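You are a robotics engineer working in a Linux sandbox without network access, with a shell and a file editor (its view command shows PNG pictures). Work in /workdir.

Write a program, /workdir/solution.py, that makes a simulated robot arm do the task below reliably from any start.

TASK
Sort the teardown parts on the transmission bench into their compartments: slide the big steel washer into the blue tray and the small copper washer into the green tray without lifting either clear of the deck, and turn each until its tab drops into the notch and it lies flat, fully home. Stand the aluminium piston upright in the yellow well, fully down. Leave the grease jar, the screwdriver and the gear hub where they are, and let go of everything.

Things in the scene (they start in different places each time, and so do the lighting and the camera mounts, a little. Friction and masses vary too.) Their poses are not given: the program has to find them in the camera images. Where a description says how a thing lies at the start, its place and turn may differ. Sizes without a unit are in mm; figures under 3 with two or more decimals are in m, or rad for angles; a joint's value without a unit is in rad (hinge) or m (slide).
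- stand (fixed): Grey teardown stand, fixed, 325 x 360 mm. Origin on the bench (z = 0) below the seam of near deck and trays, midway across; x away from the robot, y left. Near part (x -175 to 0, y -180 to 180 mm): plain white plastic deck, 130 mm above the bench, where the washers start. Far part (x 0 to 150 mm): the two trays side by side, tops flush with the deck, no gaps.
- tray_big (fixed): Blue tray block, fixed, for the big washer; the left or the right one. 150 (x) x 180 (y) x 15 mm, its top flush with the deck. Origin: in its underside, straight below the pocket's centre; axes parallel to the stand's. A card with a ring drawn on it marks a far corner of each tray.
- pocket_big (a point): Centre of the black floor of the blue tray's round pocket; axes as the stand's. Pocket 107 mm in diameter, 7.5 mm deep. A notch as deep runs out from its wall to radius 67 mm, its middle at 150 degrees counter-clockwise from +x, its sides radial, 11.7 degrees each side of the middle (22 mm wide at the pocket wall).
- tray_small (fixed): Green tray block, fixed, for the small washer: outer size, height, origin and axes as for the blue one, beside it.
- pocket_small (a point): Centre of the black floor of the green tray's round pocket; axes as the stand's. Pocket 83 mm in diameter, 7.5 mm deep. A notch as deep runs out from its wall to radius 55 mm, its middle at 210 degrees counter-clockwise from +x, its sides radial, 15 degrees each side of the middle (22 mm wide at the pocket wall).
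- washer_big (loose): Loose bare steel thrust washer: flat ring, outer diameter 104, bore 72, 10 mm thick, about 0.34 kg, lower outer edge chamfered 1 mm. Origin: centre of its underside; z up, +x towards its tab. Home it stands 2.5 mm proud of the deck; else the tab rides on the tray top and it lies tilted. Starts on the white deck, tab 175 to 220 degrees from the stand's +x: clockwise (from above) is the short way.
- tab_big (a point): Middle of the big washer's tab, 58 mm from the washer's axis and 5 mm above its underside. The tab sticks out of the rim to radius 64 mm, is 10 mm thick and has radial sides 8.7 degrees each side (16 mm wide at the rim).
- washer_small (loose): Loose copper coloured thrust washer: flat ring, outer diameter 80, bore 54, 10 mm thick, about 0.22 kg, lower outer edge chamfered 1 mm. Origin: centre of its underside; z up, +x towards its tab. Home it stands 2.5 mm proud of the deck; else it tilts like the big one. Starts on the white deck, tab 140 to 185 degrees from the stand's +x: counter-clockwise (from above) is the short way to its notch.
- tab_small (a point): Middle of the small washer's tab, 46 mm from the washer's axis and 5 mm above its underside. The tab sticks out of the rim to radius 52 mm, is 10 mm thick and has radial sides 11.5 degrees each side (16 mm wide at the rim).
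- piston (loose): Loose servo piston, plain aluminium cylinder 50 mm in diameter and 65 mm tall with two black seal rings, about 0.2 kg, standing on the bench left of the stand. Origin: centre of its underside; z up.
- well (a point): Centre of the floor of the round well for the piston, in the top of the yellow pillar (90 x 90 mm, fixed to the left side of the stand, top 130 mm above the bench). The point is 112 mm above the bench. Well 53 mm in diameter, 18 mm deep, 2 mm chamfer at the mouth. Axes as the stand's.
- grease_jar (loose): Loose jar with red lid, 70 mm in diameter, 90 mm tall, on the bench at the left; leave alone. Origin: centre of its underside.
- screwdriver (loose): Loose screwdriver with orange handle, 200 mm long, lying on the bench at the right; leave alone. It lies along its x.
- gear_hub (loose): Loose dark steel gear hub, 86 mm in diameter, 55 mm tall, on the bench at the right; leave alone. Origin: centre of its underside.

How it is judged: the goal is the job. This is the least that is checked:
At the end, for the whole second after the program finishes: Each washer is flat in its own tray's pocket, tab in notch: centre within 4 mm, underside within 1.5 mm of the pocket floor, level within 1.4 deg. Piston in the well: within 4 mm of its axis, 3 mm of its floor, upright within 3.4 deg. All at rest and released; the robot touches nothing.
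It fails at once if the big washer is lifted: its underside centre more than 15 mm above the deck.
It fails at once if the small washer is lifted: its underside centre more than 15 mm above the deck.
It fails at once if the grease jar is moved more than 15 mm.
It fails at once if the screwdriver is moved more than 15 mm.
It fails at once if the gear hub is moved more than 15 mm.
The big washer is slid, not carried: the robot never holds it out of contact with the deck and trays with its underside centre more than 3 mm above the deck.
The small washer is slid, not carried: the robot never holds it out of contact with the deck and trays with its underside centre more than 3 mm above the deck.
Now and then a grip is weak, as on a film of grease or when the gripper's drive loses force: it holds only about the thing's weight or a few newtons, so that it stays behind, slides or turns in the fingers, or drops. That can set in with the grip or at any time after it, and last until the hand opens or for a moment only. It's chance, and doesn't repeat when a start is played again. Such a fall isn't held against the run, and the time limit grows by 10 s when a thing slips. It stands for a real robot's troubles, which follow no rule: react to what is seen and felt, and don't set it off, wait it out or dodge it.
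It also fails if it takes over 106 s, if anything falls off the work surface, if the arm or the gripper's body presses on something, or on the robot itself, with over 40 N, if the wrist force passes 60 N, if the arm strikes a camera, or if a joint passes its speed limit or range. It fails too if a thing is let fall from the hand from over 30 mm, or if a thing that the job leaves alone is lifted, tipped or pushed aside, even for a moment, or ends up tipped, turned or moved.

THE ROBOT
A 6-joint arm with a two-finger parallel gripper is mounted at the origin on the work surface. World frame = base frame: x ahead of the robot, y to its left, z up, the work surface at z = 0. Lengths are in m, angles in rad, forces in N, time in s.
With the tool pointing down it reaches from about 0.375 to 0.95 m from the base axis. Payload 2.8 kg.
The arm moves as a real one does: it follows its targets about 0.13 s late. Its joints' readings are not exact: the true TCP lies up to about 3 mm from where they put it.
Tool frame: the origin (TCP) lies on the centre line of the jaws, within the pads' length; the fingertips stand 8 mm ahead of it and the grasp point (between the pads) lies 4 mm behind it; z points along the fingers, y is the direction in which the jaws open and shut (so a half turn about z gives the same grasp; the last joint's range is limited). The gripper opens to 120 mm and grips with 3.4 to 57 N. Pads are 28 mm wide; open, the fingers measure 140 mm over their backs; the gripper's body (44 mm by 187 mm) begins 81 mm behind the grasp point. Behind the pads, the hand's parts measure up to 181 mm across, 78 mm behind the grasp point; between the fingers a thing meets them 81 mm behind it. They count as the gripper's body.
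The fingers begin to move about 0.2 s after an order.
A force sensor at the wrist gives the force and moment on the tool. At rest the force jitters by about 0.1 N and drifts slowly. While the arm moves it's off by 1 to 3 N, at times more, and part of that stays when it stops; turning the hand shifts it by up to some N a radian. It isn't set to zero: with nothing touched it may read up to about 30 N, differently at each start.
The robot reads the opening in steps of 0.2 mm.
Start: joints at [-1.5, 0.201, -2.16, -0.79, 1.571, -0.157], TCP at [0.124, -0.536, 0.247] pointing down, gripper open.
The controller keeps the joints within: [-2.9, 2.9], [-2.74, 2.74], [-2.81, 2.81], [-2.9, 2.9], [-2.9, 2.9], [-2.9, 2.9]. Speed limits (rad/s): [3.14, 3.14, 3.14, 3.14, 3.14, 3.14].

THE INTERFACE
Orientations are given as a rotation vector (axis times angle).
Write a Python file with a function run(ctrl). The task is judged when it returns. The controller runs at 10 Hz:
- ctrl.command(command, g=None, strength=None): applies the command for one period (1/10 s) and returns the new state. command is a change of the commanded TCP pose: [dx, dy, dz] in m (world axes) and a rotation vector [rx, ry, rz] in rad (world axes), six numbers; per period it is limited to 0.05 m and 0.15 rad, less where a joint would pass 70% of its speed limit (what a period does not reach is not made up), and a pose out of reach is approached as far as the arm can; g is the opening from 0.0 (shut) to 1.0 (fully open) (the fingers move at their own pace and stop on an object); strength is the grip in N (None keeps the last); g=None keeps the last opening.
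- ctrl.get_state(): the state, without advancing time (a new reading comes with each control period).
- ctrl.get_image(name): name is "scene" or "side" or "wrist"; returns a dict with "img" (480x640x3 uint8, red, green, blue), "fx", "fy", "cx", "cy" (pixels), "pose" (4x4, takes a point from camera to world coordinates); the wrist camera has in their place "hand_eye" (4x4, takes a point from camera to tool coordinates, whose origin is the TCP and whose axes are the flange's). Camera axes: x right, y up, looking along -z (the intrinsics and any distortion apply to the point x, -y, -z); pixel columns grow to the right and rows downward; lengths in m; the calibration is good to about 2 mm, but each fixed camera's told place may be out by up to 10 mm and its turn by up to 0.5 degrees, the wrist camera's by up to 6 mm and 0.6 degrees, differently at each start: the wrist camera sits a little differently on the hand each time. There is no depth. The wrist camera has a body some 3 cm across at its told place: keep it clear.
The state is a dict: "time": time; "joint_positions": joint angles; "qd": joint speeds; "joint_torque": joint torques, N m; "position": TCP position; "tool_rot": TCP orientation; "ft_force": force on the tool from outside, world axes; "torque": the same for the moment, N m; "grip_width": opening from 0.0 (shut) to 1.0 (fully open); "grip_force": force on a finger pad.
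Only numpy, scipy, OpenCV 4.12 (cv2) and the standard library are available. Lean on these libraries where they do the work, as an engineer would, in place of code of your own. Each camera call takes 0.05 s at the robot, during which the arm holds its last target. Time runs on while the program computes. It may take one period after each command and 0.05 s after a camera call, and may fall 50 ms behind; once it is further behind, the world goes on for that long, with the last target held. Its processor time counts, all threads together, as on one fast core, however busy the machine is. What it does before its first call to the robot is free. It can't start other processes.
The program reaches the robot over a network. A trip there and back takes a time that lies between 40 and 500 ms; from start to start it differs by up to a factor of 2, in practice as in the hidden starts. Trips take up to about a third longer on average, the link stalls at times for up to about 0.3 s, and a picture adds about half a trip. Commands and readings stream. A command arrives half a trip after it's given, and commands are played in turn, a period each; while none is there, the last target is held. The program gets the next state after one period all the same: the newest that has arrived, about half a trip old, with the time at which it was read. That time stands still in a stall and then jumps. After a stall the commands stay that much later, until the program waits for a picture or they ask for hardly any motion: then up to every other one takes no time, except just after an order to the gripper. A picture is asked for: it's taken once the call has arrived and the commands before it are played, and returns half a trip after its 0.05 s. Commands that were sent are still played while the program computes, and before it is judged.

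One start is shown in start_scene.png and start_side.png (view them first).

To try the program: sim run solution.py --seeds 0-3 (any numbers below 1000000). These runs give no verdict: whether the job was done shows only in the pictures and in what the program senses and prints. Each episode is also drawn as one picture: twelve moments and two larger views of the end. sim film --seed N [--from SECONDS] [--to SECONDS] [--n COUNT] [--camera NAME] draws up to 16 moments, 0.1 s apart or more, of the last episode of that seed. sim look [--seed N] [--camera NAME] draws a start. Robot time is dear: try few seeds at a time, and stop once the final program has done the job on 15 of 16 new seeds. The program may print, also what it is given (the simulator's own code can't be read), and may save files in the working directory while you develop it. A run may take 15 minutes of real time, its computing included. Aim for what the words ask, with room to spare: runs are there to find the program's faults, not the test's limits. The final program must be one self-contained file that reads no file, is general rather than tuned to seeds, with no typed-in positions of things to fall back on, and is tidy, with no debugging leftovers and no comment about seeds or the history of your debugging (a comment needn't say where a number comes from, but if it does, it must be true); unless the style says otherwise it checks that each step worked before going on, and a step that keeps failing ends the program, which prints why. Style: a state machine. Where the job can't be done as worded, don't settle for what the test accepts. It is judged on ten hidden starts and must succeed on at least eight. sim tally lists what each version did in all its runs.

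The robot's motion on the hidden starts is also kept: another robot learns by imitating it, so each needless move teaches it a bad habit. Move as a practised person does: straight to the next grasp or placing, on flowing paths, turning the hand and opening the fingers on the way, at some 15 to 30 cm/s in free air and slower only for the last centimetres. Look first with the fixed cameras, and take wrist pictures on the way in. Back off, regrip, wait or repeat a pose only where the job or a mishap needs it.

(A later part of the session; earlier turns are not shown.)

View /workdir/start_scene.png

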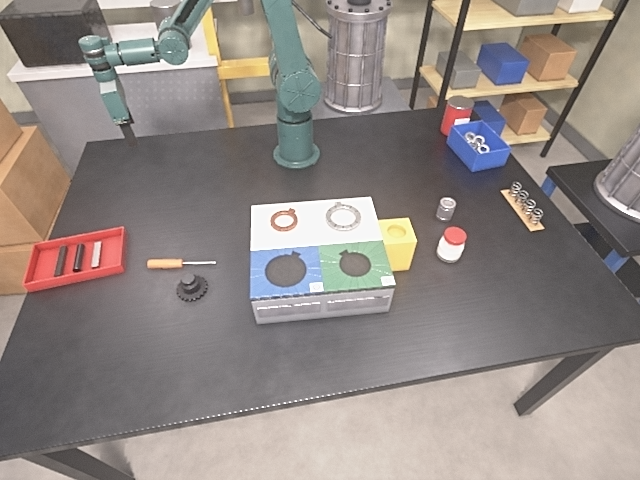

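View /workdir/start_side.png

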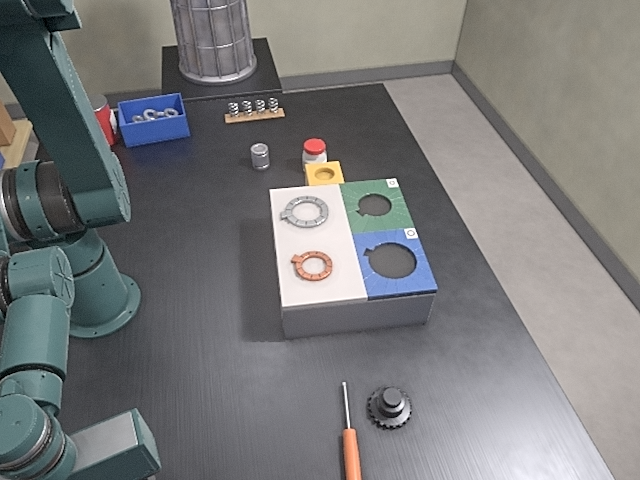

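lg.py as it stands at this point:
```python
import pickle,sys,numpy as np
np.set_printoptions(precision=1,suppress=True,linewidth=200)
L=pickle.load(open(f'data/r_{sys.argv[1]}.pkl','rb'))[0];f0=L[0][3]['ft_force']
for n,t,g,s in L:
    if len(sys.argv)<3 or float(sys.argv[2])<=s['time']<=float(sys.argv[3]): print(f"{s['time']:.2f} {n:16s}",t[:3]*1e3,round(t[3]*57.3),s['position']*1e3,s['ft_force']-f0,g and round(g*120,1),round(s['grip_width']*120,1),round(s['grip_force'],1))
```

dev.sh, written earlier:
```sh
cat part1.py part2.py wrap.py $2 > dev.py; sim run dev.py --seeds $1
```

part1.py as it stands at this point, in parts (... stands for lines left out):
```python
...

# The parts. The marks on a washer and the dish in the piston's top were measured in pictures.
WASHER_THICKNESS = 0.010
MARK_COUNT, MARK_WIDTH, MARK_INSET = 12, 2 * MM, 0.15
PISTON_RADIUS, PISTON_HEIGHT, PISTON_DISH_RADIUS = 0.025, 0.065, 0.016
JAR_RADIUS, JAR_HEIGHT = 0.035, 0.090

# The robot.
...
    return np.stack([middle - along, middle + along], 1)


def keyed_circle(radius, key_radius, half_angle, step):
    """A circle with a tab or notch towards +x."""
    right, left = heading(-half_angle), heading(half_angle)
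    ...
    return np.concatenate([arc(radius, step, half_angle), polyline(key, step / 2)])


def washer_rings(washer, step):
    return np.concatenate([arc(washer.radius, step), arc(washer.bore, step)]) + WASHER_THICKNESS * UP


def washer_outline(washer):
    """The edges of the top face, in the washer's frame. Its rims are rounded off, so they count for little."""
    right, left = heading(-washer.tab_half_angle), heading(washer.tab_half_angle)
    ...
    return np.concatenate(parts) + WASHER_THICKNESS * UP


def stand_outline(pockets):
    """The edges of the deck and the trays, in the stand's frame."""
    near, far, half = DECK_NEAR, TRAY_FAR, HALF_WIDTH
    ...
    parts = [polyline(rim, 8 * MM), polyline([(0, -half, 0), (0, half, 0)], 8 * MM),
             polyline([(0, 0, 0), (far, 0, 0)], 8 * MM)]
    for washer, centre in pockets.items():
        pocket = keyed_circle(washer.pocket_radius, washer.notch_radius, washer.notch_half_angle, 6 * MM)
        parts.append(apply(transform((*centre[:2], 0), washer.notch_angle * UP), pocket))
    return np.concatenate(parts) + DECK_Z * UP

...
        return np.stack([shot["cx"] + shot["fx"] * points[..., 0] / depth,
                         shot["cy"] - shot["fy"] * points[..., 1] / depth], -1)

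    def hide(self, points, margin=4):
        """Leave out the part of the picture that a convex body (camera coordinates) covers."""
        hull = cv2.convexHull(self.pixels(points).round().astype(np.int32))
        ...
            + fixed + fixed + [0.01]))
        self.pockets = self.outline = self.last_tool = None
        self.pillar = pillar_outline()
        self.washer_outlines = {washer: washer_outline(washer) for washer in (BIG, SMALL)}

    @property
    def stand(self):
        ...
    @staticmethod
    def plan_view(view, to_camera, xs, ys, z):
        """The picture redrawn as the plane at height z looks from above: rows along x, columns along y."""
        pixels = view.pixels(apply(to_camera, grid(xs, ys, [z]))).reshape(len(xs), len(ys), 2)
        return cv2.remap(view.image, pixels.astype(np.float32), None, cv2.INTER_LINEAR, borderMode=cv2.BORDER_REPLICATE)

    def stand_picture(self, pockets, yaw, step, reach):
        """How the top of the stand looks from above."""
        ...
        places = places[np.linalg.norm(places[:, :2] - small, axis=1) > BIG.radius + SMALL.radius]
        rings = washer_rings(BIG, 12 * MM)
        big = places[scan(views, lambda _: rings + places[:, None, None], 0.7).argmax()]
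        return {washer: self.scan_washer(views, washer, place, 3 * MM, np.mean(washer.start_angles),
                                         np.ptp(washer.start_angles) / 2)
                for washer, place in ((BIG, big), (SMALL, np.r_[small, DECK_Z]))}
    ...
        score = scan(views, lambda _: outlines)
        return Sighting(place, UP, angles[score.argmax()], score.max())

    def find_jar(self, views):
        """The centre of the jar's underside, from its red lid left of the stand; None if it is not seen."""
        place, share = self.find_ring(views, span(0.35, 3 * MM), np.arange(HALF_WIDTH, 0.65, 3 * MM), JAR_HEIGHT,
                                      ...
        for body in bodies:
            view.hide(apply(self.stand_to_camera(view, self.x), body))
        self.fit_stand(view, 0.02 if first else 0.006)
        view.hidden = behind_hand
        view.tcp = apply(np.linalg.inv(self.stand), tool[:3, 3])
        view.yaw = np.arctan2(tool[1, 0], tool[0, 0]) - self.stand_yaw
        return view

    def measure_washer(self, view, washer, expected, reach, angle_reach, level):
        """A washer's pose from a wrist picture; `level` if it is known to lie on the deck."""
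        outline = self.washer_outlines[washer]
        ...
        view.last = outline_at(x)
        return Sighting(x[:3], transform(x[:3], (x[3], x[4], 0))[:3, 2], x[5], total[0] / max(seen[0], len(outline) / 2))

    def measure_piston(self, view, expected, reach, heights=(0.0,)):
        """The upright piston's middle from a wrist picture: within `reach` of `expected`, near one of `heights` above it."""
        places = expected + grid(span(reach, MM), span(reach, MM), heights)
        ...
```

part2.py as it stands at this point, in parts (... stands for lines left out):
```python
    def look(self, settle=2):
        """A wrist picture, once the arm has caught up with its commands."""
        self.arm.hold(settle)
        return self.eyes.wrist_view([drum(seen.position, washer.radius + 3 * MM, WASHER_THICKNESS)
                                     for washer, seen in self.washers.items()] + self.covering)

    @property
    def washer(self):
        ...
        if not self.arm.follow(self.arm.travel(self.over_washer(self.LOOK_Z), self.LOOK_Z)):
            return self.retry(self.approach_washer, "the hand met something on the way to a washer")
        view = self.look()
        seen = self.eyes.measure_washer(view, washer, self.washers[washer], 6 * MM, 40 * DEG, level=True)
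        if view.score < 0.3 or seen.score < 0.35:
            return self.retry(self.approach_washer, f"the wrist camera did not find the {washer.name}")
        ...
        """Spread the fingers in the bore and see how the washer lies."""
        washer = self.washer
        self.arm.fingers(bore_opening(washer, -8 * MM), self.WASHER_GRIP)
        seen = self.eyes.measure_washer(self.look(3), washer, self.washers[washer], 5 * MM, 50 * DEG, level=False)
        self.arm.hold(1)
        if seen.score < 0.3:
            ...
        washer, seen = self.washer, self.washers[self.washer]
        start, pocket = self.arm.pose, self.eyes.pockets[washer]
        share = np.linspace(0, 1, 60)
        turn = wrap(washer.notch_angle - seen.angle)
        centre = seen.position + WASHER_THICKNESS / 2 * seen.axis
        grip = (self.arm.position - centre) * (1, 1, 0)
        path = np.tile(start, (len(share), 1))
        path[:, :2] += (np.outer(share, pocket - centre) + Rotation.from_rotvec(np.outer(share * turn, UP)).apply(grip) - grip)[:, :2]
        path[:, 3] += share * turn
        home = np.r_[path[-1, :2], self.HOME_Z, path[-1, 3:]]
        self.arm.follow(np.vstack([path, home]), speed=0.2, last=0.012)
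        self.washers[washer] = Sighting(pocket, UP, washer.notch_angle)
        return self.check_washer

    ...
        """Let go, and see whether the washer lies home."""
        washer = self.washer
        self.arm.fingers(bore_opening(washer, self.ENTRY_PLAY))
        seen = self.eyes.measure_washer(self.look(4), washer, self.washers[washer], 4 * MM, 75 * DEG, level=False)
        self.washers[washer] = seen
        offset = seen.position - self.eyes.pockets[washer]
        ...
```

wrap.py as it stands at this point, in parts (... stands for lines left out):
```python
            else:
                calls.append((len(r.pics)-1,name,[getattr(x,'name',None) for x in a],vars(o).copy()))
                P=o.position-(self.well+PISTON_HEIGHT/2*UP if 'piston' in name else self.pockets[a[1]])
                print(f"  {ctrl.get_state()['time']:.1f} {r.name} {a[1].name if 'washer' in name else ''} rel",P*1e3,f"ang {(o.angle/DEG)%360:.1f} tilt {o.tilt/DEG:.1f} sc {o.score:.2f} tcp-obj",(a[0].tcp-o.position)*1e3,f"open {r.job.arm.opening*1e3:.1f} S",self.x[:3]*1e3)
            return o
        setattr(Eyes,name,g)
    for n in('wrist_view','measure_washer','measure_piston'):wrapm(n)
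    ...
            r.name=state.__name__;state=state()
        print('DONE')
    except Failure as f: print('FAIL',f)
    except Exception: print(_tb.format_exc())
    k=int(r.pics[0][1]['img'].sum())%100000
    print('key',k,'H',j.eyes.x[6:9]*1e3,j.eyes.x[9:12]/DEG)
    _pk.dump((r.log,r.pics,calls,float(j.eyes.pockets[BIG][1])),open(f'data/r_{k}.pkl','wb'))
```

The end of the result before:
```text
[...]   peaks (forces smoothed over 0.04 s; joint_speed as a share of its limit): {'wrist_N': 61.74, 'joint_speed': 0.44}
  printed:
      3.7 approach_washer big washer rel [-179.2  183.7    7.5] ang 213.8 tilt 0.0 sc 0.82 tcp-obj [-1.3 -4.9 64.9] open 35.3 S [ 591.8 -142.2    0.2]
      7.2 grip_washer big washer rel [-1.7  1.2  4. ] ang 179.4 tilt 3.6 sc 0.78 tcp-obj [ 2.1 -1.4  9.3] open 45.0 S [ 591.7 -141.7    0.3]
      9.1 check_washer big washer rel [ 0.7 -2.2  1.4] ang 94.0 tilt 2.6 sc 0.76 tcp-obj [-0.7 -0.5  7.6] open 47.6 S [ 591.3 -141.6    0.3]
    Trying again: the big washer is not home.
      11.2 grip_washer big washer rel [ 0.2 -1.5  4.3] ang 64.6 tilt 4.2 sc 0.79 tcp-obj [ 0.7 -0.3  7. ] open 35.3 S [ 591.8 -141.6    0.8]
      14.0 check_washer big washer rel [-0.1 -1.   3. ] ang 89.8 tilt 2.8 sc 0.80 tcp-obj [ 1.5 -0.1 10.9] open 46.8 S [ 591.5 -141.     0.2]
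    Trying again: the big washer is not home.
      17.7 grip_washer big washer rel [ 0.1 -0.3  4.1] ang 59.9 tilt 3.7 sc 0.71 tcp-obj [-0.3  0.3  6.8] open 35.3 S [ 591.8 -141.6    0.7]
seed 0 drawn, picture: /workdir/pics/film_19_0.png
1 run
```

View /workdir/pics/film_19_0.png

```bash
cd /workdir; ls data; sim film --seed 0 --from 4.5 --to 9.5 --n 12 --camera wrist
```

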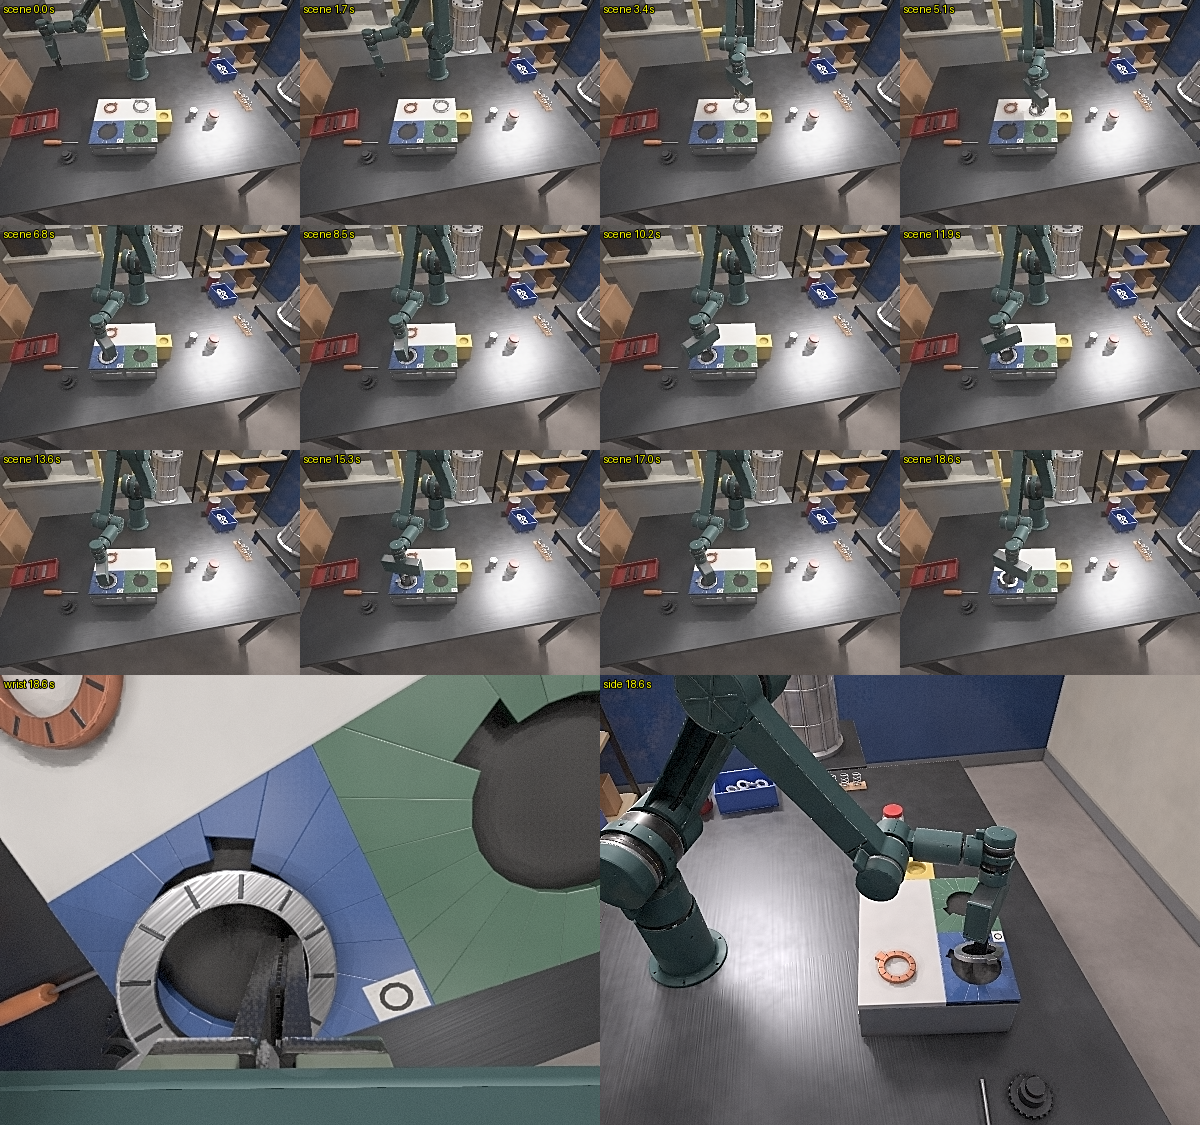

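```text
p1.pkl
s0.pkl
s1.pkl
s10.pkl
s11.pkl
s12.pkl
s13.pkl
s14.pkl
s15.pkl
s2.pkl
s3.pkl
s4.pkl
s5.pkl
s6.pkl
s7.pkl
s8.pkl
s9.pkl
picture: /workdir/pics/part_0_0.png
```

View /workdir/pics/part_0_0.png

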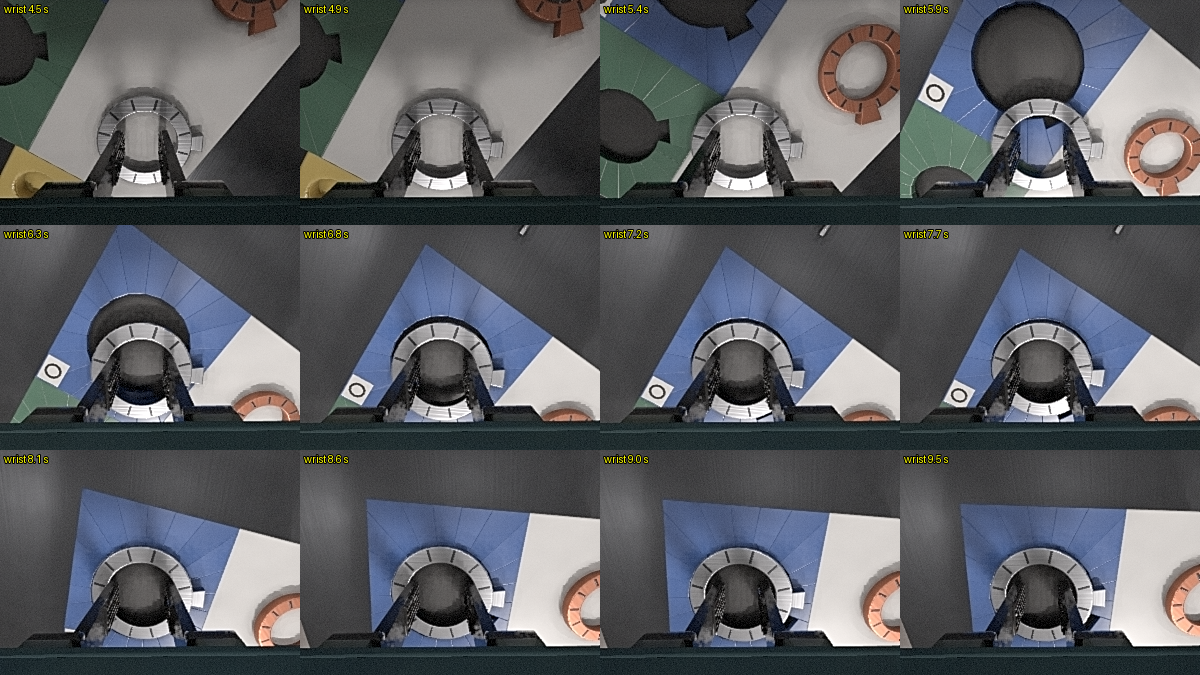

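```bash
cd /workdir; python3 - <<'E'
s=open('part1.py').read()
a=s.index('def washer_outline(');b=s.index('def stand_outline')
s=s[:a]+'''def face_outline(washer):
    """The edges of a washer's top face, in its own frame. The rims are rounded off, so the marks count for more."""
    inset = MARK_INSET * (washer.radius - washer.bore)
    inner, outer, half = washer.bore + inset, washer.radius - inset, MARK_WIDTH / 2
    mark = polyline([(inner, -half, 0), (outer, -half, 0), (outer, half, 0), (inner, half, 0), (inner, -half, 0)], 3 * MM)
    marks = [apply(transform(WASHER_THICKNESS * UP, (i + 0.5) * MARK_PITCH * UP), mark) for i in range(MARK_COUNT)]
    return np.concatenate([washer_rings(washer, 12 * MM), *marks])


def tab_outline(washer):
    return key_outline(washer.radius, washer.tab_radius, washer.tab_half_angle, 2 * MM) + WASHER_THICKNESS * UP


def turned(outline, angles):
    """Copies of an outline, turned about z by each of the angles."""
    return np.array([apply(transform((0, 0, 0), angle * UP), outline) for angle in angles])


'''+s[b:]
a=s.index('def keyed_circle(');b=s.index('def washer_rings')
s=s[:a]+'''def key_outline(inner, outer, half_angle, step):
    """The sides and the end of a tab or a notch that points along +x."""
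    right, left = heading(-half_angle), heading(half_angle)
    return polyline([inner * right, outer * right, outer * left, inner * left], step)


'''+s[b:]
s=s.replace('''        pocket = keyed_circle(washer.pocket_radius, washer.notch_radius, washer.notch_half_angle, 6 * MM)
''','''        pocket = np.concatenate([arc(washer.pocket_radius, 6 * MM, washer.notch_half_angle),
                                 key_outline(washer.pocket_radius, washer.notch_radius, washer.notch_half_angle, 3 * MM)])
''')
s=s.replace("12, 2 * MM, 0.15\n","12, 2 * MM, 0.15\nMARK_PITCH = 2 * np.pi / MARK_COUNT\n")
s=s.replace("        self.washer_outlines = {washer: washer_outline(washer) for washer in (BIG, SMALL)}\n","")
a=s.index('        return {washer: self.scan_washer(views');b=s.index('    def find_jar')
s=s[:a]+'''        return {washer: self.scan_washer(views, washer, np.concatenate([face_outline(washer), tab_outline(washer)]),
                                         place, 3 * MM, np.arange(*washer.start_angles, DEG))
                for washer, place in ((BIG, big), (SMALL, np.r_[small, DECK_Z]))}

    @staticmethod
    def scan_washer(views, washer, outline, place, reach, angles):
        """The best place for a washer's rims within `reach`, then the best of the angles for its outline."""
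        rings = washer_rings(washer, 8 * MM)
        places = place + grid(span(reach, MM), span(reach, MM), [0.0])
        place = places[scan(views, lambda _: rings + places[:, None, None], 0.7).argmax()]
        outlines = turned(outline, angles) + place
        score = scan(views, lambda _: outlines)
        return Sighting(place, UP, angles[score.argmax()], score.max())

'''+s[b:]
a=s.index('    def measure_washer');b=s.index('    def measure_piston')
s=s[:a]+'''    def measure_washer(self, view, washer, expected, reach, level):
        """A washer's pose from a wrist picture; `level` if it is known to lie on the deck.

        The marks give its angle up to their pitch; the tab's edges and colour tell which of those it is.
        """
        face = face_outline(washer)

        def to_camera(x):
            return view.to_camera @ transform(x[:3], (x[3], x[4], 0)) @ transform((0, 0, 0), x[5] * UP)

        heights = [DECK_Z] if level else DECK_Z - POCKET_DEPTH * np.array([0, 0.5, 1])
        angles = expected.angle + span(MARK_PITCH / 2, 1.5 * DEG)
        rough = max((self.scan_washer([view], washer, face, np.r_[expected.position[:2], z], reach, angles)
                     for z in heights), key=lambda sighting: sighting.score)
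        spread = [0.01, 0.01] + ([0.2 * MM, 0.1 * DEG, 0.1 * DEG] if level else [5 * MM, 4 * DEG, 4 * DEG]) + [0.2]
        x = np.r_[rough.position, 0, 0, rough.angle]
        x, _ = fit(view, lambda x: apply(to_camera(x), face), x, np.diag(np.square(spread)), x, range(6), (3, 2.5, 2, 2, 1.5))
        total, seen = view.agreement(apply(to_camera(x), face)[None])

        turns = wrap(np.arange(MARK_COUNT) * MARK_PITCH)
        tabs = turned(tab_outline(washer), turns)
        edges, in_sight = view.agreement(apply(to_camera(x), tabs), 0.7)
        radii = np.array([washer.bore + washer.radius, washer.radius + washer.tab_radius]) / 2
        spots = radii[:, None, None] * heading(turns) + WASHER_THICKNESS * UP
        on_ring, on_tab = view.colours(apply(to_camera(x), spots))
        alike = np.exp(-np.linalg.norm(on_tab - on_ring, axis=1) / 80)
        evidence = (edges + (alike - 0.7) * in_sight) / tabs.shape[1] - 0.1 * abs(turns)
        view.last = apply(to_camera(x), np.concatenate([face, tabs[evidence.argmax()]])); view.evidence = evidence
        return Sighting(x[:3], transform(x[:3], (x[3], x[4], 0))[:3, 2], x[5] + turns[evidence.argmax()],
                        total[0] / max(seen[0], len(face) / 2))

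'''+s[b:]
s=s.replace('''    def hide(self''','''    def colours(self, points):
        """The colours at an array (m, n, 3) of points in camera coordinates."""
        return cv2.remap(self.image, self.pixels(points).astype(np.float32), None, cv2.INTER_LINEAR,
                         borderMode=cv2.BORDER_REPLICATE)

    def hide(self''')
s=s.replace('''        pixels = view.pixels(apply(to_camera, grid(xs, ys, [z]))).reshape(len(xs), len(ys), 2)
        return cv2.remap(view.image, pixels.astype(np.float32), None, cv2.INTER_LINEAR, borderMode=cv2.BORDER_REPLICATE)
''','''        return view.colours(apply(to_camera, grid(xs, ys, [z])).reshape(len(xs), len(ys), 3))
''')
open('part1.py','w').write(s)
s=open('part2.py').read()
s=s.replace("6 * MM, 40 * DEG,","6 * MM,").replace("5 * MM, 50 * DEG,","5 * MM,").replace("4 * MM, 75 * DEG,","4 * MM,")
s=s.replace('''        turn = wrap(washer.notch_angle - seen.angle)
''','''        turn = wrap(washer.notch_angle - seen.angle)
        while not self.arm.wrist_allows(start + (0, 0, 0, turn, 0)):
            turn *= 0.95
''').replace("Sighting(pocket, UP, washer.notch_angle)","Sighting(pocket, UP, seen.angle + turn)")
s=s.replace('''        return self.eyes.wrist_view([drum(seen.position, washer.radius + 3 * MM, WASHER_THICKNESS)
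                                     for washer, seen in self.washers.items()] + self.covering)
''','''        view = self.eyes.wrist_view([drum(seen.position, washer.radius + 3 * MM, WASHER_THICKNESS)
                                     for washer, seen in self.washers.items()] + self.covering)
        self.arm.state = view.state
        return view
''')
open('part2.py','w').write(s)
s=open('part1.py').read()
s=s.replace("        view.hidden = behind_hand\n","        view.hidden, view.state = behind_hand, state\n")
open('part1.py','w').write(s)
s=open('wrap.py').read()
s=s.replace('''    except Exception: print(_tb.format_exc())
''','''    except BaseException: print(_tb.format_exc()[-900:])
''').replace('''self.x[:3]*1e3)
''','''self.x[:3]*1e3, np.sort(a[0].evidence)[-2:]*100 if 'washer' in name else '')
''')
open('wrap.py','w').write(s)
E
bash dev.sh 0; python3 lg.py 72441
```

```text
seed 0: ran (22.93 s, 0.33 s of it while the program computed)
  peaks (forces smoothed over 0.04 s; joint_speed as a share of its limit): {'wrist_N': 15.93, 'joint_speed': 0.32}
  printed:
      3.7 approach_washer big washer rel [-179.1  183.6    7.5] ang 213.8 tilt 0.0 sc 0.82 tcp-obj [-1.2 -4.8 65. ] open 35.3 S [ 591.7 -142.2    0.3] [-8.1 70.6]
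      7.2 grip_washer big washer rel [-1.7  1.5  1.3] ang 179.4 tilt 1.5 sc 0.77 tcp-obj [ 2.  -1.7 12. ] open 45.8 S [ 591.7 -141.7    0.3] [-4.8 -3.1]
      9.1 check_washer big washer rel [ 1.2 -1.3 -0.3] ang 153.8 tilt 1.8 sc 0.74 tcp-obj [-1.4 -2.   9.2] open 35.5 S [ 591.4 -141.6    0.4] [-5.2  6.5]
      11.0 approach_washer small washer rel [-169.  -183.3    7.5] ang 141.0 tilt 0.0 sc 0.80 tcp-obj [ 3.5  0.  66. ] open 35.5 S [ 591.4 -142.5    0.2] [-21.  55.]
      14.4 grip_washer small washer rel [-0.5 -0.9  2.6] ang 140.6 tilt 5.1 sc 0.82 tcp-obj [ 1.   0.4 10.5] open 26.2 S [ 591.3 -141.5    0.4] [-10.5  63.1]
      16.9 check_washer small washer rel [ 0.4  0.3 -1.5] ang 208.5 tilt 0.4 sc 0.85 tcp-obj [ 0.3  0.5 12.5] open 13.9 S [ 590.6 -141.1   -0.2] [-10.5  79.7]
      19.4 approach_piston  rel [-101.2  210.6 -112. ] ang 0.0 tilt 0.0 sc 0.68 tcp-obj [ -1.2   0.6 142. ] open 78.0 S [ 590.6 -141.1   -0.2] 
    FAIL dropped
    key 72441 H [-3.1  2.9 -0.9] [ 0.1 -0.3 -0. ]
seed 0 drawn, picture: /workdir/pics/film_20_0.png
1 run
0.70 approach_washer  [ 124. -536.  247.] -77 [ 123.9 -531.5  242.6] [0. 0. 0.] 35.3 120.1 0.0
0.81 approach_washer  [ 127.5 -531.4  246.5] -77 [ 123.9 -531.5  242.6] [ 0.3 -0.2 -0.3] 35.3 120.1 0.0
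0.91 approach_washer  [ 134.9 -521.6  245.5] -76 [ 124.6 -531.5  244.6] [-0.4 -1.  -0.1] 35.3 120.1 0.0
1.02 approach_washer  [ 146.5 -506.4  243.9] -76 [ 130.9 -524.4  244.7] [ 0.1 -0.4 -0.2] 35.3 108.5 0.0
1.11 approach_washer  [ 162.1 -485.8  241.8] -75 [ 140.3 -512.9  243.6] [ 0.4  0.5 -0.4] 35.3 84.4 0.0
1.21 approach_washer  [ 178.8 -463.8  239.5] -75 [ 153.3 -496.6  242.2] [ 0.8  0.7 -0.3] 35.3 56.2 0.0
1.32 approach_washer  [ 195.5 -441.8  237.2] -74 [ 170.3 -474.4  240. ] [-1.   0.2 -0.7] 35.3 37.6 0.0
1.40 approach_washer  [ 212.2 -419.8  234.9] -73 [ 184.1 -456.3  238.3] [ 0.3  1.5 -0.6] 35.3 35.6 0.0
1.51 approach_washer  [ 228.9 -397.8  232.7] -72 [ 202.2 -432.6  236. ] [ 0.9  0.6 -0.5] 35.3 35.5 0.0
1.61 approach_washer  [ 245.6 -375.7  230.4] -72 [ 218.9 -410.6  233.8] [0.2 1.4 0.6] 35.3 35.3 0.0
1.71 approach_washer  [ 262.3 -353.7  228.1] -71 [ 235.5 -388.7  231.6] [ 0.7  0.5 -0.2] 35.3 35.3 0.0
1.81 approach_washer  [ 279.  -331.7  225.8] -70 [ 252.2 -366.8  229.4] [-0.2  0.7 -0.7] 35.3 35.3 0.0
1.92 approach_washer  [ 295.7 -309.7  223.5] -69 [ 270.3 -343.   227. ] [0.9 0.1 0.4] 35.3 35.3 0.0
2.01 approach_washer  [ 312.4 -287.7  221.2] -69 [ 285.5 -322.9  225. ] [ 0.5 -0.2  0.1] 35.3 35.3 0.0
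2.11 approach_washer  [ 329.1 -265.6  218.9] -68 [ 302.2 -301.   222.8] [0.  0.5 0.1] 35.3 35.3 0.0
2.22 approach_washer  [ 345.8 -243.6  216.7] -67 [ 320.2 -277.2  220.6] [-1.  -0.5 -0.2] 35.3 35.3 0.0
2.31 approach_washer  [ 362.5 -221.6  214.4] -66 [ 335.9 -257.5  220.5] [-0.1  1.   0.9] 35.3 35.3 0.0
2.41 approach_washer  [ 379.2 -199.6  212.1] -66 [ 353.  -235.9  219.6] [ 0.8  0.  -0.2] 35.3 35.3 0.0
2.52 approach_washer  [ 395.9 -177.6  209.8] -65 [ 369.6 -210.8  215.7] [-0.3 -0.2 -0.1] 35.3 35.3 0.0
2.61 approach_washer  [ 412.6 -155.5  207.5] -64 [ 382.6 -188.8  211.4] [-0.3  0.3 -1.1] 35.3 35.3 0.0
2.71 approach_washer  [ 429.3 -133.5  205.2] -63 [ 399.3 -167.3  209.5] [-0.   0.8 -0.7] 35.3 35.3 0.0
2.81 approach_washer  [ 446.  -111.5  202.9] -63 [ 415.9 -145.6  207.3] [ 0.4  0.2 -0.4] 35.3 35.3 0.0
2.91 approach_washer  [462.7 -89.5 200.7] -62 [ 432.5 -123.8  205. ] [ 0.6 -0.4 -0.3] 35.3 35.3 0.0
3.01 approach_washer  [478.3 -68.9 198.5] -61 [ 449.  -102.   202.8] [-1.1 -0.9  0.2] 35.3 35.3 0.0
3.10 approach_washer  [489.9 -53.7 196.9] -61 [463.8 -82.6 200.8] [1.  1.5 0.4] 35.3 35.3 0.0
3.21 approach_washer  [497.3 -43.9 195.9] -60 [478.7 -62.8 198.7] [ 0.2  0.2 -0.3] 35.3 35.3 0.0
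3.31 approach_washer  [500.8 -39.3 195.4] -60 [488.7 -49.7 197.5] [ 1.   0.4 -0.5] 35.3 35.3 0.0
3.42 approach_washer  [500.8 -39.3 195.4] -60 [496.2 -42.  196.6] [-0.   0.6  0.1] 35.3 35.3 0.0
3.82 enter_bore       [500.8 -39.3 195.4] -60 [500.8 -39.3 195.2] [ 0.1  0.5 -0.1] 35.3 35.3 0.0
3.92 enter_bore       [501.  -38.7 192.4] -61 [500.9 -39.3 195.1] [-0.1  0.3 -0.3] 35.3 35.3 0.0
4.02 enter_bore       [501.4 -37.2 183.9] -62 [500.8 -38.7 193. ] [-0.9  0.9 -0.2] 35.3 35.3 0.0
4.11 enter_bore       [501.9 -35.6 169.4] -64 [503.9 -38.5 190.5] [0.4 0.1 1. ] 35.3 35.3 0.0
4.22 enter_bore       [502.1 -35.  157.6] -64 [506.4 -37.4 179.2] [ 0.7 -0.6  0.9] 35.3 35.3 0.0
4.32 enter_bore       [502.2 -34.8 151.1] -64 [505.6 -36.2 166.4] [ 0.2  0.6 -0.4] 35.3 35.3 0.0
4.41 enter_bore       [502.2 -34.7 145.5] -65 [505.4 -35.6 157.1] [-0.3  1.  -0.3] 35.3 35.3 0.0
4.52 tow_washer       [502.2 -34.6 141.9] -65 [505.2 -35.2 149.9] [ 0.3  0.4 -0.2] 45.0 35.3 0.0
4.62 tow_washer       [502.2 -34.6 141.9] -65 [503.9 -34.8 144.4] [-0.1  0.1 -0.3] 45.0 35.3 0.0
4.72 tow_washer       [504.9 -38.4 141.9] -65 [503.2 -34.6 142. ] [-0.1  0.5 -0.1] 45.0 35.3 0.0
4.82 tow_washer       [511.4 -47.2 141.8] -65 [503.2 -34.7 141.2] [0.2 0.3 0.1] 45.0 41.1 0.0
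4.92 tow_washer       [521.2 -60.5 141.8] -65 [505.6 -38.3 140.1] [-1.8  2.1 -0.5] 45.0 44.5 0.8
5.03 tow_washer       [531.4 -74.5 141.8] -65 [515.8 -51.1 140.7] [-0.4  1.3 -2.3] 45.0 44.9 1.5
5.12 tow_washer       [541.6 -88.4 141.8] -65 [525.5 -64.2 141.1] [-1.2  1.1 -1.8] 45.0 45.0 1.1
5.22 tow_washer       [ 551.8 -102.4  141.8] -65 [535.7 -78.2 141.1] [-0.1  1.1 -0.3] 45.0 45.0 1.3
5.32 tow_washer       [ 562.  -116.4  141.8] -65 [546.  -92.2 141. ] [-0.7  1.8 -1.1] 45.0 45.0 1.4
5.42 tow_washer       [ 572.2 -130.4  141.8] -65 [ 555.6 -105.2  140.5] [-0.5  3.7 -1.2] 45.0 44.9 5.4
5.52 tow_washer       [ 582.4 -144.3  141.7] -65 [ 566.4 -119.9  140.8] [-2.1  2.3  2.1] 45.0 45.0 3.2
5.61 tow_washer       [ 592.6 -158.3  141.7] -65 [ 575.8 -132.8  140.9] [-1.6  2.9  2.2] 45.0 45.0 3.3
5.72 tow_washer       [ 602.8 -172.3  141.7] -65 [ 587.1 -147.7  141. ] [-1.7  2.7  3.6] 45.0 45.0 3.6
5.81 tow_washer       [ 613.  -186.3  141.7] -65 [ 596.4 -160.6  140.9] [-1.4  3.4  3.2] 45.0 45.0 3.6
5.92 tow_washer       [ 623.1 -200.4  141.7] -65 [ 607.3 -175.8  140.7] [-0.9  2.2  3. ] 45.0 45.0 3.4
6.02 tow_washer       [ 632.9 -214.   141.7] -65 [ 617.5 -189.7  140.6] [-1.4  3.1  3.3] 45.0 45.0 3.5
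6.12 tow_washer       [ 639.5 -223.3  141.7] -65 [ 627.  -202.5  140.5] [-2.5  4.2  4.3] 45.0 45.0 3.9
6.22 tow_washer       [ 642.6 -227.6  141.7] -65 [ 635.2 -214.5  140.4] [-1.7  1.7  3.7] 45.0 45.0 3.6
6.32 tow_washer       [ 644.7 -230.6  140.5] -65 [ 640.1 -222.2  139.7] [-1.1  2.1  1.7] 45.0 45.0 3.0
6.42 tow_washer       [ 646.8 -233.6  139.1] -65 [ 642.8 -226.9  139.2] [-1.1  1.9 -0.3] 45.0 45.0 1.4
6.53 tow_washer       [ 648.8 -236.5  137.8] -65 [ 645.  -230.7  138.1] [-1.5  1.1 -0.3] 45.0 45.0 0.9
6.61 tow_washer       [ 650.9 -239.5  136.7] -65 [ 647.1 -233.6  137.7] [-1.9  1.7  0.8] 45.0 45.0 1.7
6.72 grip_washer      [ 652.7 -242.4  136.6] -65 [ 649.9 -237.   137.2] [-1.3  2.1  2.4] 63.4 45.0 2.4
6.81 grip_washer      [ 652.7 -242.4  136.6] -65 [ 651.7 -239.8  136.5] [-1.8  1.9  2.2] 63.4 45.0 2.6
6.92 grip_washer      [ 652.7 -242.4  136.6] -65 [ 652.8 -241.8  136.1] [-0.8  1.7  1.3] 63.4 45.0 1.9
7.34 grip_washer      [ 652.7 -242.4  136.6] -65 [ 652.9 -242.   136.1] [-0.9  2.2  1.1] 63.4 45.8 9.7
7.44 turn_washer      [ 652.7 -242.4  136.6] -65 [ 652.9 -242.   136.1] [-1.1  2.3  1. ] 63.4 45.8 9.8
7.54 turn_washer      [ 652.7 -242.5  136.6] -66 [ 652.9 -242.   136.1] [-0.9  2.8  1.2] 63.4 45.8 9.8
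7.63 turn_washer      [ 652.8 -242.7  136.6] -68 [ 653.  -242.2  136.2] [ 0.8  1.1 -0.4] 63.4 45.8 9.3
7.74 turn_washer      [ 652.8 -243.1  136.6] -73 [ 653.2 -242.9  136.6] [ 1.3  0.9 -0.4] 63.4 46.2 9.1
7.85 turn_washer      [ 652.8 -243.5  136.6] -78 [ 653.  -243.3  136.4] [ 1.4  0.5 -1.3] 63.4 47.4 9.4
7.94 turn_washer      [ 652.8 -243.9  136.6] -83 [ 652.9 -243.9  136.3] [ 0.9  0.3 -0.8] 63.4 47.8 10.0
8.04 turn_washer      [ 652.8 -244.3  136.6] -88 [ 653.2 -244.1  136.3] [ 1.1  1.1 -0.8] 63.4 47.8 10.1
8.14 turn_washer      [ 652.8 -244.5  136.6] -91 [ 653.2 -244.2  136.2] [ 0.8  0.7 -0. ] 63.4 47.8 10.2
8.24 turn_washer      [ 652.8 -244.5  136.6] -92 [ 653.2 -244.3  136.2] [1.5 1.  0. ] 63.4 47.8 10.2
8.34 turn_washer      [ 652.8 -244.6  136.6] -93 [ 653.3 -244.3  136.2] [1.6 1.1 0.3] 63.4 47.8 10.3
8.44 turn_washer      [ 652.8 -244.7  136.6] -94 [ 653.4 -244.3  136.2] [ 1.6  1.4 -0.4] 63.4 47.8 10.3
8.55 check_washer     [ 652.9 -244.7  133.8] -94 [ 653.4 -244.3  136.2] [ 2.2  1.6 -0.6] 35.3 47.8 10.3
8.64 check_washer     [ 652.9 -244.7  133.8] -94 [ 653.5 -244.2  135.6] [-2.1  3.7  7.8] 35.3 47.8 11.0
8.73 check_washer     [ 652.9 -244.7  133.8] -94 [ 653.6 -244.2  135.3] [-5.7  5.8 13.6] 35.3 47.8 11.7
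8.85 check_washer     [ 652.9 -244.7  133.8] -94 [ 653.6 -244.1  135.3] [-3.9  4.8  9.8] 35.3 47.6 7.3
9.22 approach_washer  [ 652.9 -244.7  133.8] -94 [ 652.8 -245.3  133.2] [ 0.5 -0.2  0.6] 35.5 35.3 0.0
9.32 approach_washer  [ 652.8 -244.7  138.3] -94 [ 652.4 -245.1  132.6] [ 0.3  0.4 -0.4] 35.5 35.3 0.0
9.42 approach_washer  [ 652.7 -244.7  148.9] -94 [ 652.7 -245.3  133.1] [0.7 0.1 0.1] 35.5 35.3 0.0
9.45 approach_washer  [ 651.2 -244.5  165.6] -94 [ 652.4 -245.1  132.9] [ 0.9  0.2 -0.5] 35.5 35.3 0.0
9.62 approach_washer  [ 640.9 -243.1  183. ] -97 [ 651.4 -244.7  150.8] [ 1.4  0.3 -0.3] 35.5 35.5 0.0
9.72 approach_washer  [ 622.5 -240.5  190.3] -102 [ 651.1 -244.7  168.5] [-0.1  0.4 -1.9] 35.5 35.5 0.0
9.82 approach_washer  [ 603.4 -237.8  193. ] -107 [ 644.3 -245.   187.1] [ 2.1 -0.   1.2] 35.5 35.5 0.0
9.92 approach_washer  [ 584.2 -235.1  194.3] -112 [ 626.  -241.9  193.5] [ 0.7  0.8 -0.2] 35.5 35.5 0.0
10.02 approach_washer  [ 564.9 -232.4  194.8] -117 [ 605.6 -238.5  195.1] [ 0.   1.3 -1.3] 35.5 35.5 0.0
10.12 approach_washer  [ 545.7 -229.7  195.1] -123 [ 586.7 -236.1  197. ] [ 1.9  0.1 -0.9] 35.5 35.5 0.0
10.21 approach_washer  [ 526.5 -227.   195.2] -128 [ 569.  -233.7  197.6] [-0.3  0.8 -0.4] 35.5 35.5 0.0
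10.32 approach_washer  [ 509.7 -224.7  195.2] -132 [ 548.3 -230.9  198.1] [ 0.6 -0.7 -0.1] 35.5 35.5 0.0
10.42 approach_washer  [ 497.4 -223.   195.2] -135 [ 529.7 -228.3  198.3] [0.5 0.5 0.6] 35.5 35.5 0.0
10.52 approach_washer  [ 489.7 -221.9  195.1] -137 [ 513.6 -226.1  198.4] [ 0.5 -0.2 -0. ] 35.5 35.5 0.0
10.61 approach_washer  [ 486.4 -221.4  195.1] -138 [ 502.5 -224.6  198.5] [ 0.6 -0.6 -0.2] 35.5 35.5 0.0
10.72 approach_washer  [ 486.4 -221.4  195.1] -138 [ 494.2 -223.5  198.6] [ 0.7 -0.2  1.2] 35.5 35.5 0.0
11.11 enter_bore       [ 486.4 -221.4  195.1] -138 [ 487.3 -221.5  195.4] [ 0.5 -0.  -0.2] 13.9 35.5 0.0
11.21 enter_bore       [ 486.1 -221.4  191.6] -138 [ 487.1 -221.5  195.3] [ 0.7  0.1 -0.4] 13.9 35.5 0.0
11.31 enter_bore       [ 485.4 -221.3  182.3] -138 [ 487.5 -221.9  195.8] [ 0.1 -0.2  0.2] 13.9 35.5 0.0
11.41 enter_bore       [ 484.7 -221.2  167.6] -138 [ 487.6 -222.3  190.4] [ 1.  -1.  -0.2] 13.9 25.9 0.0
11.51 enter_bore       [ 484.5 -221.2  156.4] -137 [ 486.3 -221.7  178. ] [ 0.8 -0.1 -0.6] 13.9 15.5 0.0
11.61 enter_bore       [ 484.4 -221.1  150.3] -137 [ 485.3 -221.3  164.8] [ 0.1 -0.3 -0.1] 13.9 14.1 0.0
11.71 enter_bore       [ 484.4 -221.1  144.7] -137 [ 484.8 -221.1  155.3] [ 0.6 -0.1  0. ] 13.9 13.9 0.0
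11.81 tow_washer       [ 484.4 -221.1  141.3] -137 [ 485.1 -221.3  149. ] [ 0.6 -0.2  0.1] 24.8 13.9 0.0
11.91 tow_washer       [ 484.4 -221.1  141.3] -137 [ 484.8 -221.1  143.8] [ 1.1 -0.1  0.2] 24.8 13.9 0.0
12.01 tow_washer       [ 487.8 -217.8  141.3] -137 [ 484.6 -221.   141.4] [ 0.7 -0.2 -0.6] 24.8 13.9 0.0
12.11 tow_washer       [ 496.1 -209.7  141.3] -137 [ 484.6 -220.9  140.7] [ 0.4 -1.1  0.2] 24.8 20.4 0.0
12.21 tow_washer       [ 508.6 -197.8  141.4] -137 [ 488.3 -215.6  139.7] [-1.6 -1.7  0.5] 24.8 24.3 1.5
12.31 tow_washer       [ 521.7 -185.7  141.4] -137 [ 499.9 -205.7  140.3] [ 0.  -0.7 -1.1] 24.8 24.7 0.9
12.41 tow_washer       [ 534.9 -173.8  141.5] -137 [ 513.4 -193.6  140.7] [-0.7  0.1 -1.6] 24.8 24.7 0.8
12.51 tow_washer       [ 548.3 -162.   141.5] -137 [ 526.8 -181.2  140.8] [-0.3  0.7 -1.4] 24.8 24.7 0.8
12.61 tow_washer       [ 561.9 -150.4  141.6] -137 [ 540.1 -169.2  140.8] [-0.6  0.2 -0.4] 24.8 24.7 0.8
12.71 tow_washer       [ 575.6 -139.   141.6] -137 [ 552.5 -158.6  140.6] [-6.4 -7.4 -0.3] 24.8 24.7 2.2
12.81 tow_washer       [ 589.4 -127.8  141.7] -137 [ 567.8 -145.4  141.1] [-0.5  0.9  0.1] 24.8 24.7 1.3
12.91 tow_washer       [ 603.5 -116.8  141.7] -137 [ 581.6 -134.6  141.2] [-0.8 -1.5  0.5] 24.8 24.7 1.8
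13.01 tow_washer       [ 617.7 -106.   141.8] -137 [ 595.5 -123.6  141.3] [-0.7 -2.3  1.7] 24.8 24.7 1.9
13.11 tow_washer       [632.1 -95.6 141.8] -137 [ 609.4 -112.4  141. ] [-1.  -0.5  1.1] 24.8 24.7 2.0
13.20 tow_washer       [646.7 -85.4 141.9] -137 [ 622.5 -102.6  141. ] [-1.  -1.   1.9] 24.8 24.7 1.9
13.31 tow_washer       [657.6 -78.  141.9] -137 [638.1 -91.4 141. ] [-0.8 -1.4  1.2] 24.8 24.7 2.0
13.41 tow_washer       [663.  -74.5 141.9] -137 [650.8 -82.4 141. ] [-0.4 -0.7  1.4] 24.8 24.7 2.0
13.51 tow_washer       [666.3 -72.3 141.7] -137 [659.1 -76.3 140.7] [-0.5 -0.2  0.9] 24.8 24.7 1.8
13.61 tow_washer       [669.4 -70.4 140.2] -137 [663.7 -73.1 140.4] [-0.5 -0.5  0.4] 24.8 24.7 1.7
13.71 tow_washer       [672.4 -68.4 138.5] -137 [667.3 -71.1 139.9] [-0.8 -0.7  0.4] 24.8 24.7 1.6
13.81 tow_washer       [675.5 -66.5 137. ] -137 [670.4 -69.1 138.5] [-0.9 -0.5  0.1] 24.8 24.7 0.7
13.91 grip_washer      [678.5 -64.6 137. ] -137 [673.7 -67.3 137.2] [-1.9 -0.4  2.3] 44.2 24.7 1.4
14.01 grip_washer      [678.5 -64.6 137. ] -137 [676.9 -65.1 136.6] [-0.2  0.6  0.7] 44.2 24.7 0.8
14.11 grip_washer      [678.5 -64.6 137. ] -137 [678.4 -64.3 136.3] [ 0.1 -0.4  0.4] 44.2 24.7 0.4
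14.45 grip_washer      [678.5 -64.6 137. ] -137 [678.6 -64.3 136.4] [-0.4 -0.6  0.2] 44.2 26.2 8.6
14.56 turn_washer      [678.5 -64.6 137. ] -137 [678.6 -64.3 136.4] [-0.3 -0.7  0.3] 44.2 26.2 8.6
14.66 turn_washer      [678.5 -64.6 137. ] -136 [678.6 -64.3 136.4] [-0.6 -0.3  0.1] 44.2 26.2 8.6
14.76 turn_washer      [678.5 -64.5 137. ] -133 [678.6 -64.4 136.4] [-0.4 -0.3  0.2] 44.2 26.4 8.6
14.86 turn_washer      [678.4 -64.4 137. ] -127 [678.8 -64.2 136.5] [ 0.8 -0.1 -0.9] 44.2 26.8 9.3
14.97 turn_washer      [678.4 -64.2 137. ] -122 [678.9 -63.6 136.5] [0.8 0.3 0.1] 44.2 26.8 9.3
15.06 turn_washer      [678.3 -64.1 137. ] -116 [678.9 -63.4 136.5] [0.8 0.6 0.1] 44.2 26.8 9.3
15.16 turn_washer      [678.3 -63.9 137. ] -110 [678.9 -63.2 136.5] [ 0.4  0.8 -0.5] 44.2 26.8 9.3
15.26 turn_washer      [678.2 -63.8 137. ] -105 [678.9 -63.1 136.5] [ 0.8  0.4 -0.5] 44.2 26.8 9.3
15.36 turn_washer      [678.2 -63.7 137. ] -99 [678.9 -62.9 136.5] [ 1.1  0.1 -0.6] 44.2 26.8 9.3
15.46 turn_washer      [678.1 -63.6 137. ] -93 [678.9 -62.8 136.5] [1.1 1.3 0.4] 44.2 26.8 9.3
15.56 turn_washer      [678.1 -63.5 137. ] -88 [679.  -62.7 136.5] [ 0.7 -0.1 -0. ] 44.2 26.8 9.3
15.66 turn_washer      [678.  -63.4 137. ] -82 [678.9 -62.6 136.5] [ 1.6  0.4 -0.7] 44.2 26.8 9.3
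15.77 turn_washer      [677.9 -63.3 137. ] -76 [679.  -62.5 136.5] [ 0.8  0.7 -0. ] 44.2 26.8 9.3
15.86 turn_washer      [677.9 -63.2 137. ] -72 [679.  -62.4 136.5] [ 0.6  1.  -0.4] 44.2 26.8 9.3
15.96 turn_washer      [677.9 -63.2 137. ] -71 [678.9 -62.4 136.5] [ 0.6  0.9 -0.4] 44.2 26.8 9.3
16.06 turn_washer      [677.9 -63.2 137. ] -69 [678.9 -62.5 136.5] [ 0.9  0.3 -0.4] 44.2 26.8 9.3
16.16 turn_washer      [677.9 -63.2 137. ] -68 [678.9 -62.5 136.4] [ 0.4  0.3 -0.9] 44.2 26.8 9.4
16.26 check_washer     [677.9 -63.1 134.3] -68 [678.8 -62.7 136.3] [ 0.6 -0.4 -1.4] 13.9 26.8 9.5
16.36 check_washer     [677.9 -63.1 134.3] -68 [678.9 -62.8 136.1] [-0.8 -0.3  1.1] 13.9 27.0 9.6
16.40 check_washer     [677.9 -63.1 134.3] -68 [678.8 -62.9 135.7] [-2.  -0.6  3.1] 13.9 27.0 10.2
16.56 check_washer     [677.9 -63.1 134.3] -68 [679.3 -63.  135.4] [-2.8 -0.3  3.9] 13.9 27.0 10.4
17.03 approach_piston  [677.9 -63.1 134.3] -68 [678.2 -62.6 133.7] [0.2 0.2 0.1] 13.9 13.9 0.0
17.13 approach_piston  [677.8 -63.2 139.4] -68 [678.2 -62.5 133.6] [0.3 0.4 0.2] 13.9 13.9 0.0
17.23 approach_piston  [677.7 -62.8 150.6] -68 [678.1 -62.5 133.7] [ 0.6  0.1 -0.1] 13.9 13.9 0.0
17.33 approach_piston  [675.8 -58.6 167.5] -68 [676.1 -62.1 138.6] [ 0.4  0.3 -1.6] 13.9 13.9 0.0
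17.43 approach_piston  [668.3 -40.5 180.5] -68 [675.  -61.3 153.5] [-0.3 -0.8 -1.9] 78.0 13.9 0.0
17.53 approach_piston  [658.1 -16.1 185.3] -68 [674.8 -52.1 172.9] [ 1.1  0.4 -0.7] 78.0 13.9 0.0
17.63 approach_piston  [647.9   8.6 187. ] -68 [667.8 -33.9 182.9] [ 0.8  0.6 -0.2] 78.0 13.9 0.0
17.73 approach_piston  [637.6  33.4 187.4] -68 [656.4  -9.3 185.5] [-0.4  0.7 -0. ] 78.0 20.2 0.0
17.83 approach_piston  [627.3  58.2 187.2] -68 [644.4  15.6 185.4] [ 0.4  0.8 -0.1] 78.0 44.9 0.0
17.93 approach_piston  [617.   82.9 186.6] -68 [634.3  40.3 186. ] [0.1 1.  0.9] 78.0 70.9 0.0
18.03 approach_piston  [606.8 107.7 185.7] -68 [624.   65.1 185.8] [-0.4  0.2  0.1] 78.0 77.2 0.0
18.13 approach_piston  [596.5 132.5 184.7] -68 [613.8  89.8 185.2] [-0.8  0.2 -0.2] 78.0 78.0 0.0
18.23 approach_piston  [586.2 157.2 183.6] -68 [603.6 114.5 184.4] [-0.4 -1.  -0.6] 78.0 78.0 0.0
18.33 approach_piston  [575.9 182.  182.5] -68 [593.4 139.3 183.5] [0.7 0.1 0.9] 78.0 78.0 0.0
18.43 approach_piston  [565.7 206.8 181.3] -68 [583.2 164.  182.4] [-0.5  0.4  0.5] 78.0 78.0 0.0
18.53 approach_piston  [555.4 231.5 180. ] -68 [573.  188.7 181.3] [-0.3  0.2  0.8] 78.0 78.0 0.0
18.64 approach_piston  [545.1 256.3 178.8] -68 [561.9 215.5 180.2] [-0.4  1.  -0.3] 78.0 78.0 0.0
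18.73 approach_piston  [535.9 278.5 177.6] -68 [552.9 238.2 180.4] [0.3 0.5 0.4] 78.0 78.0 0.0
18.83 approach_piston  [529.2 294.8 176.8] -68 [542.8 261.8 181. ] [-0.   2.1  0.2] 78.0 78.0 0.0
18.93 approach_piston  [524.9 305.2 176.3] -68 [532.8 281.3 179.6] [ 0.5  1.3 -0.6] 78.0 78.0 0.0
19.03 approach_piston  [522.9 309.9 176. ] -68 [525.3 295.4 177.2] [-0.6  0.7 -0.3] 78.0 78.0 0.0
19.13 approach_piston  [522.9 309.9 176. ] -68 [523.5 304.8 177. ] [-0.   0.4  0.2] 78.0 78.0 0.0
19.49 grip_piston      [522.9 309.9 176. ] -68 [523.1 309.4 175.5] [ 0.3  0.1 -0.1] 78.0 78.0 0.0
19.59 grip_piston      [523.  309.8 171.9] -68 [523.2 309.6 175.5] [ 0.1  0.4 -0.1] 78.0 78.0 0.0
19.69 grip_piston      [523.2 309.6 161.4] -68 [524.1 310.1 174.3] [0.1 0.1 0.3] 78.0 78.0 0.0
19.79 grip_piston      [523.6 309.3 144.5] -68 [526.1 310.9 168.9] [-0.3  0.4  0.5] 78.0 78.0 0.0
19.89 grip_piston      [523.9 309.  121.3] -68 [528.1 311.7 157.3] [-0.4 -0.1  0.9] 78.0 78.0 0.0
19.99 grip_piston      [524.2 308.9  95. ] -68 [528.3 311.8 137.6] [0.7 0.2 0.7] 78.0 78.0 0.0
20.09 grip_piston      [524.3 308.8  74.1] -68 [528.3 311.9 113.2] [ 1.1 -0.1 -0.2] 78.0 78.0 0.0
20.19 grip_piston      [524.4 308.8  59.5] -68 [527.5 311.5  88.6] [0.4 0.4 0.3] 78.0 78.0 0.0
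20.29 grip_piston      [524.5 308.8  50.8] -68 [526.  310.8  68.9] [ 0.3  0.5 -0.1] 78.0 78.0 0.0
20.39 grip_piston      [524.5 308.8  43.2] -68 [524.3 310.1  55.3] [ 0.4  0.6 -0.1] 78.0 78.0 0.0
20.49 grip_piston      [524.5 308.8  39. ] -68 [523.5 309.8  46.6] [-0.2  0.4 -0.2] 0.0 78.0 0.0
20.59 grip_piston      [524.5 308.8  39. ] -68 [523.2 309.7  40.6] [ 0.9  0.4 -0.4] 0.0 78.0 0.0
20.69 grip_piston      [524.5 308.8  39. ] -68 [523.7 309.9  38.7] [ 0.6  0.4 -0.1] 0.0 78.0 0.0
20.79 grip_piston      [524.5 308.8  39. ] -68 [524.3 310.1  39. ] [0.3 0.2 0.1] 0.0 70.1 0.0
20.90 grip_piston      [524.5 308.8  39. ] -68 [524.3 310.1  38.9] [-1.2 -0.1  2.1] 0.0 49.8 14.0
20.99 carry_piston     [524.5 308.8  39. ] -68 [524.3 310.2  38.9] [-0.2  0.4 -0.4] 0.0 49.8 14.0
21.09 carry_piston     [524.5 308.8  44. ] -68 [524.3 310.1  38.9] [-0.3  0.8 -0.1] 0.0 49.8 12.3
21.19 carry_piston     [524.5 308.8  55.5] -68 [524.5 309.5  39. ] [ 0.7  0.6 -1.6] 0.0 49.8 11.8
21.29 carry_piston     [524.4 308.6  73.6] -68 [525.2 309.2  45.8] [-0.1  1.1 -2.6] 0.0 49.8 11.7
21.39 carry_piston     [524.5 308.1  98.4] -68 [527.7 310.   62.4] [ 0.1  0.9 -1.6] 0.0 49.6 11.7
21.49 carry_piston     [524.9 306.5 125.6] -68 [527.9 309.8  83.3] [-0.6  0.4 -1. ] 0.0 19.8 0.0
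```

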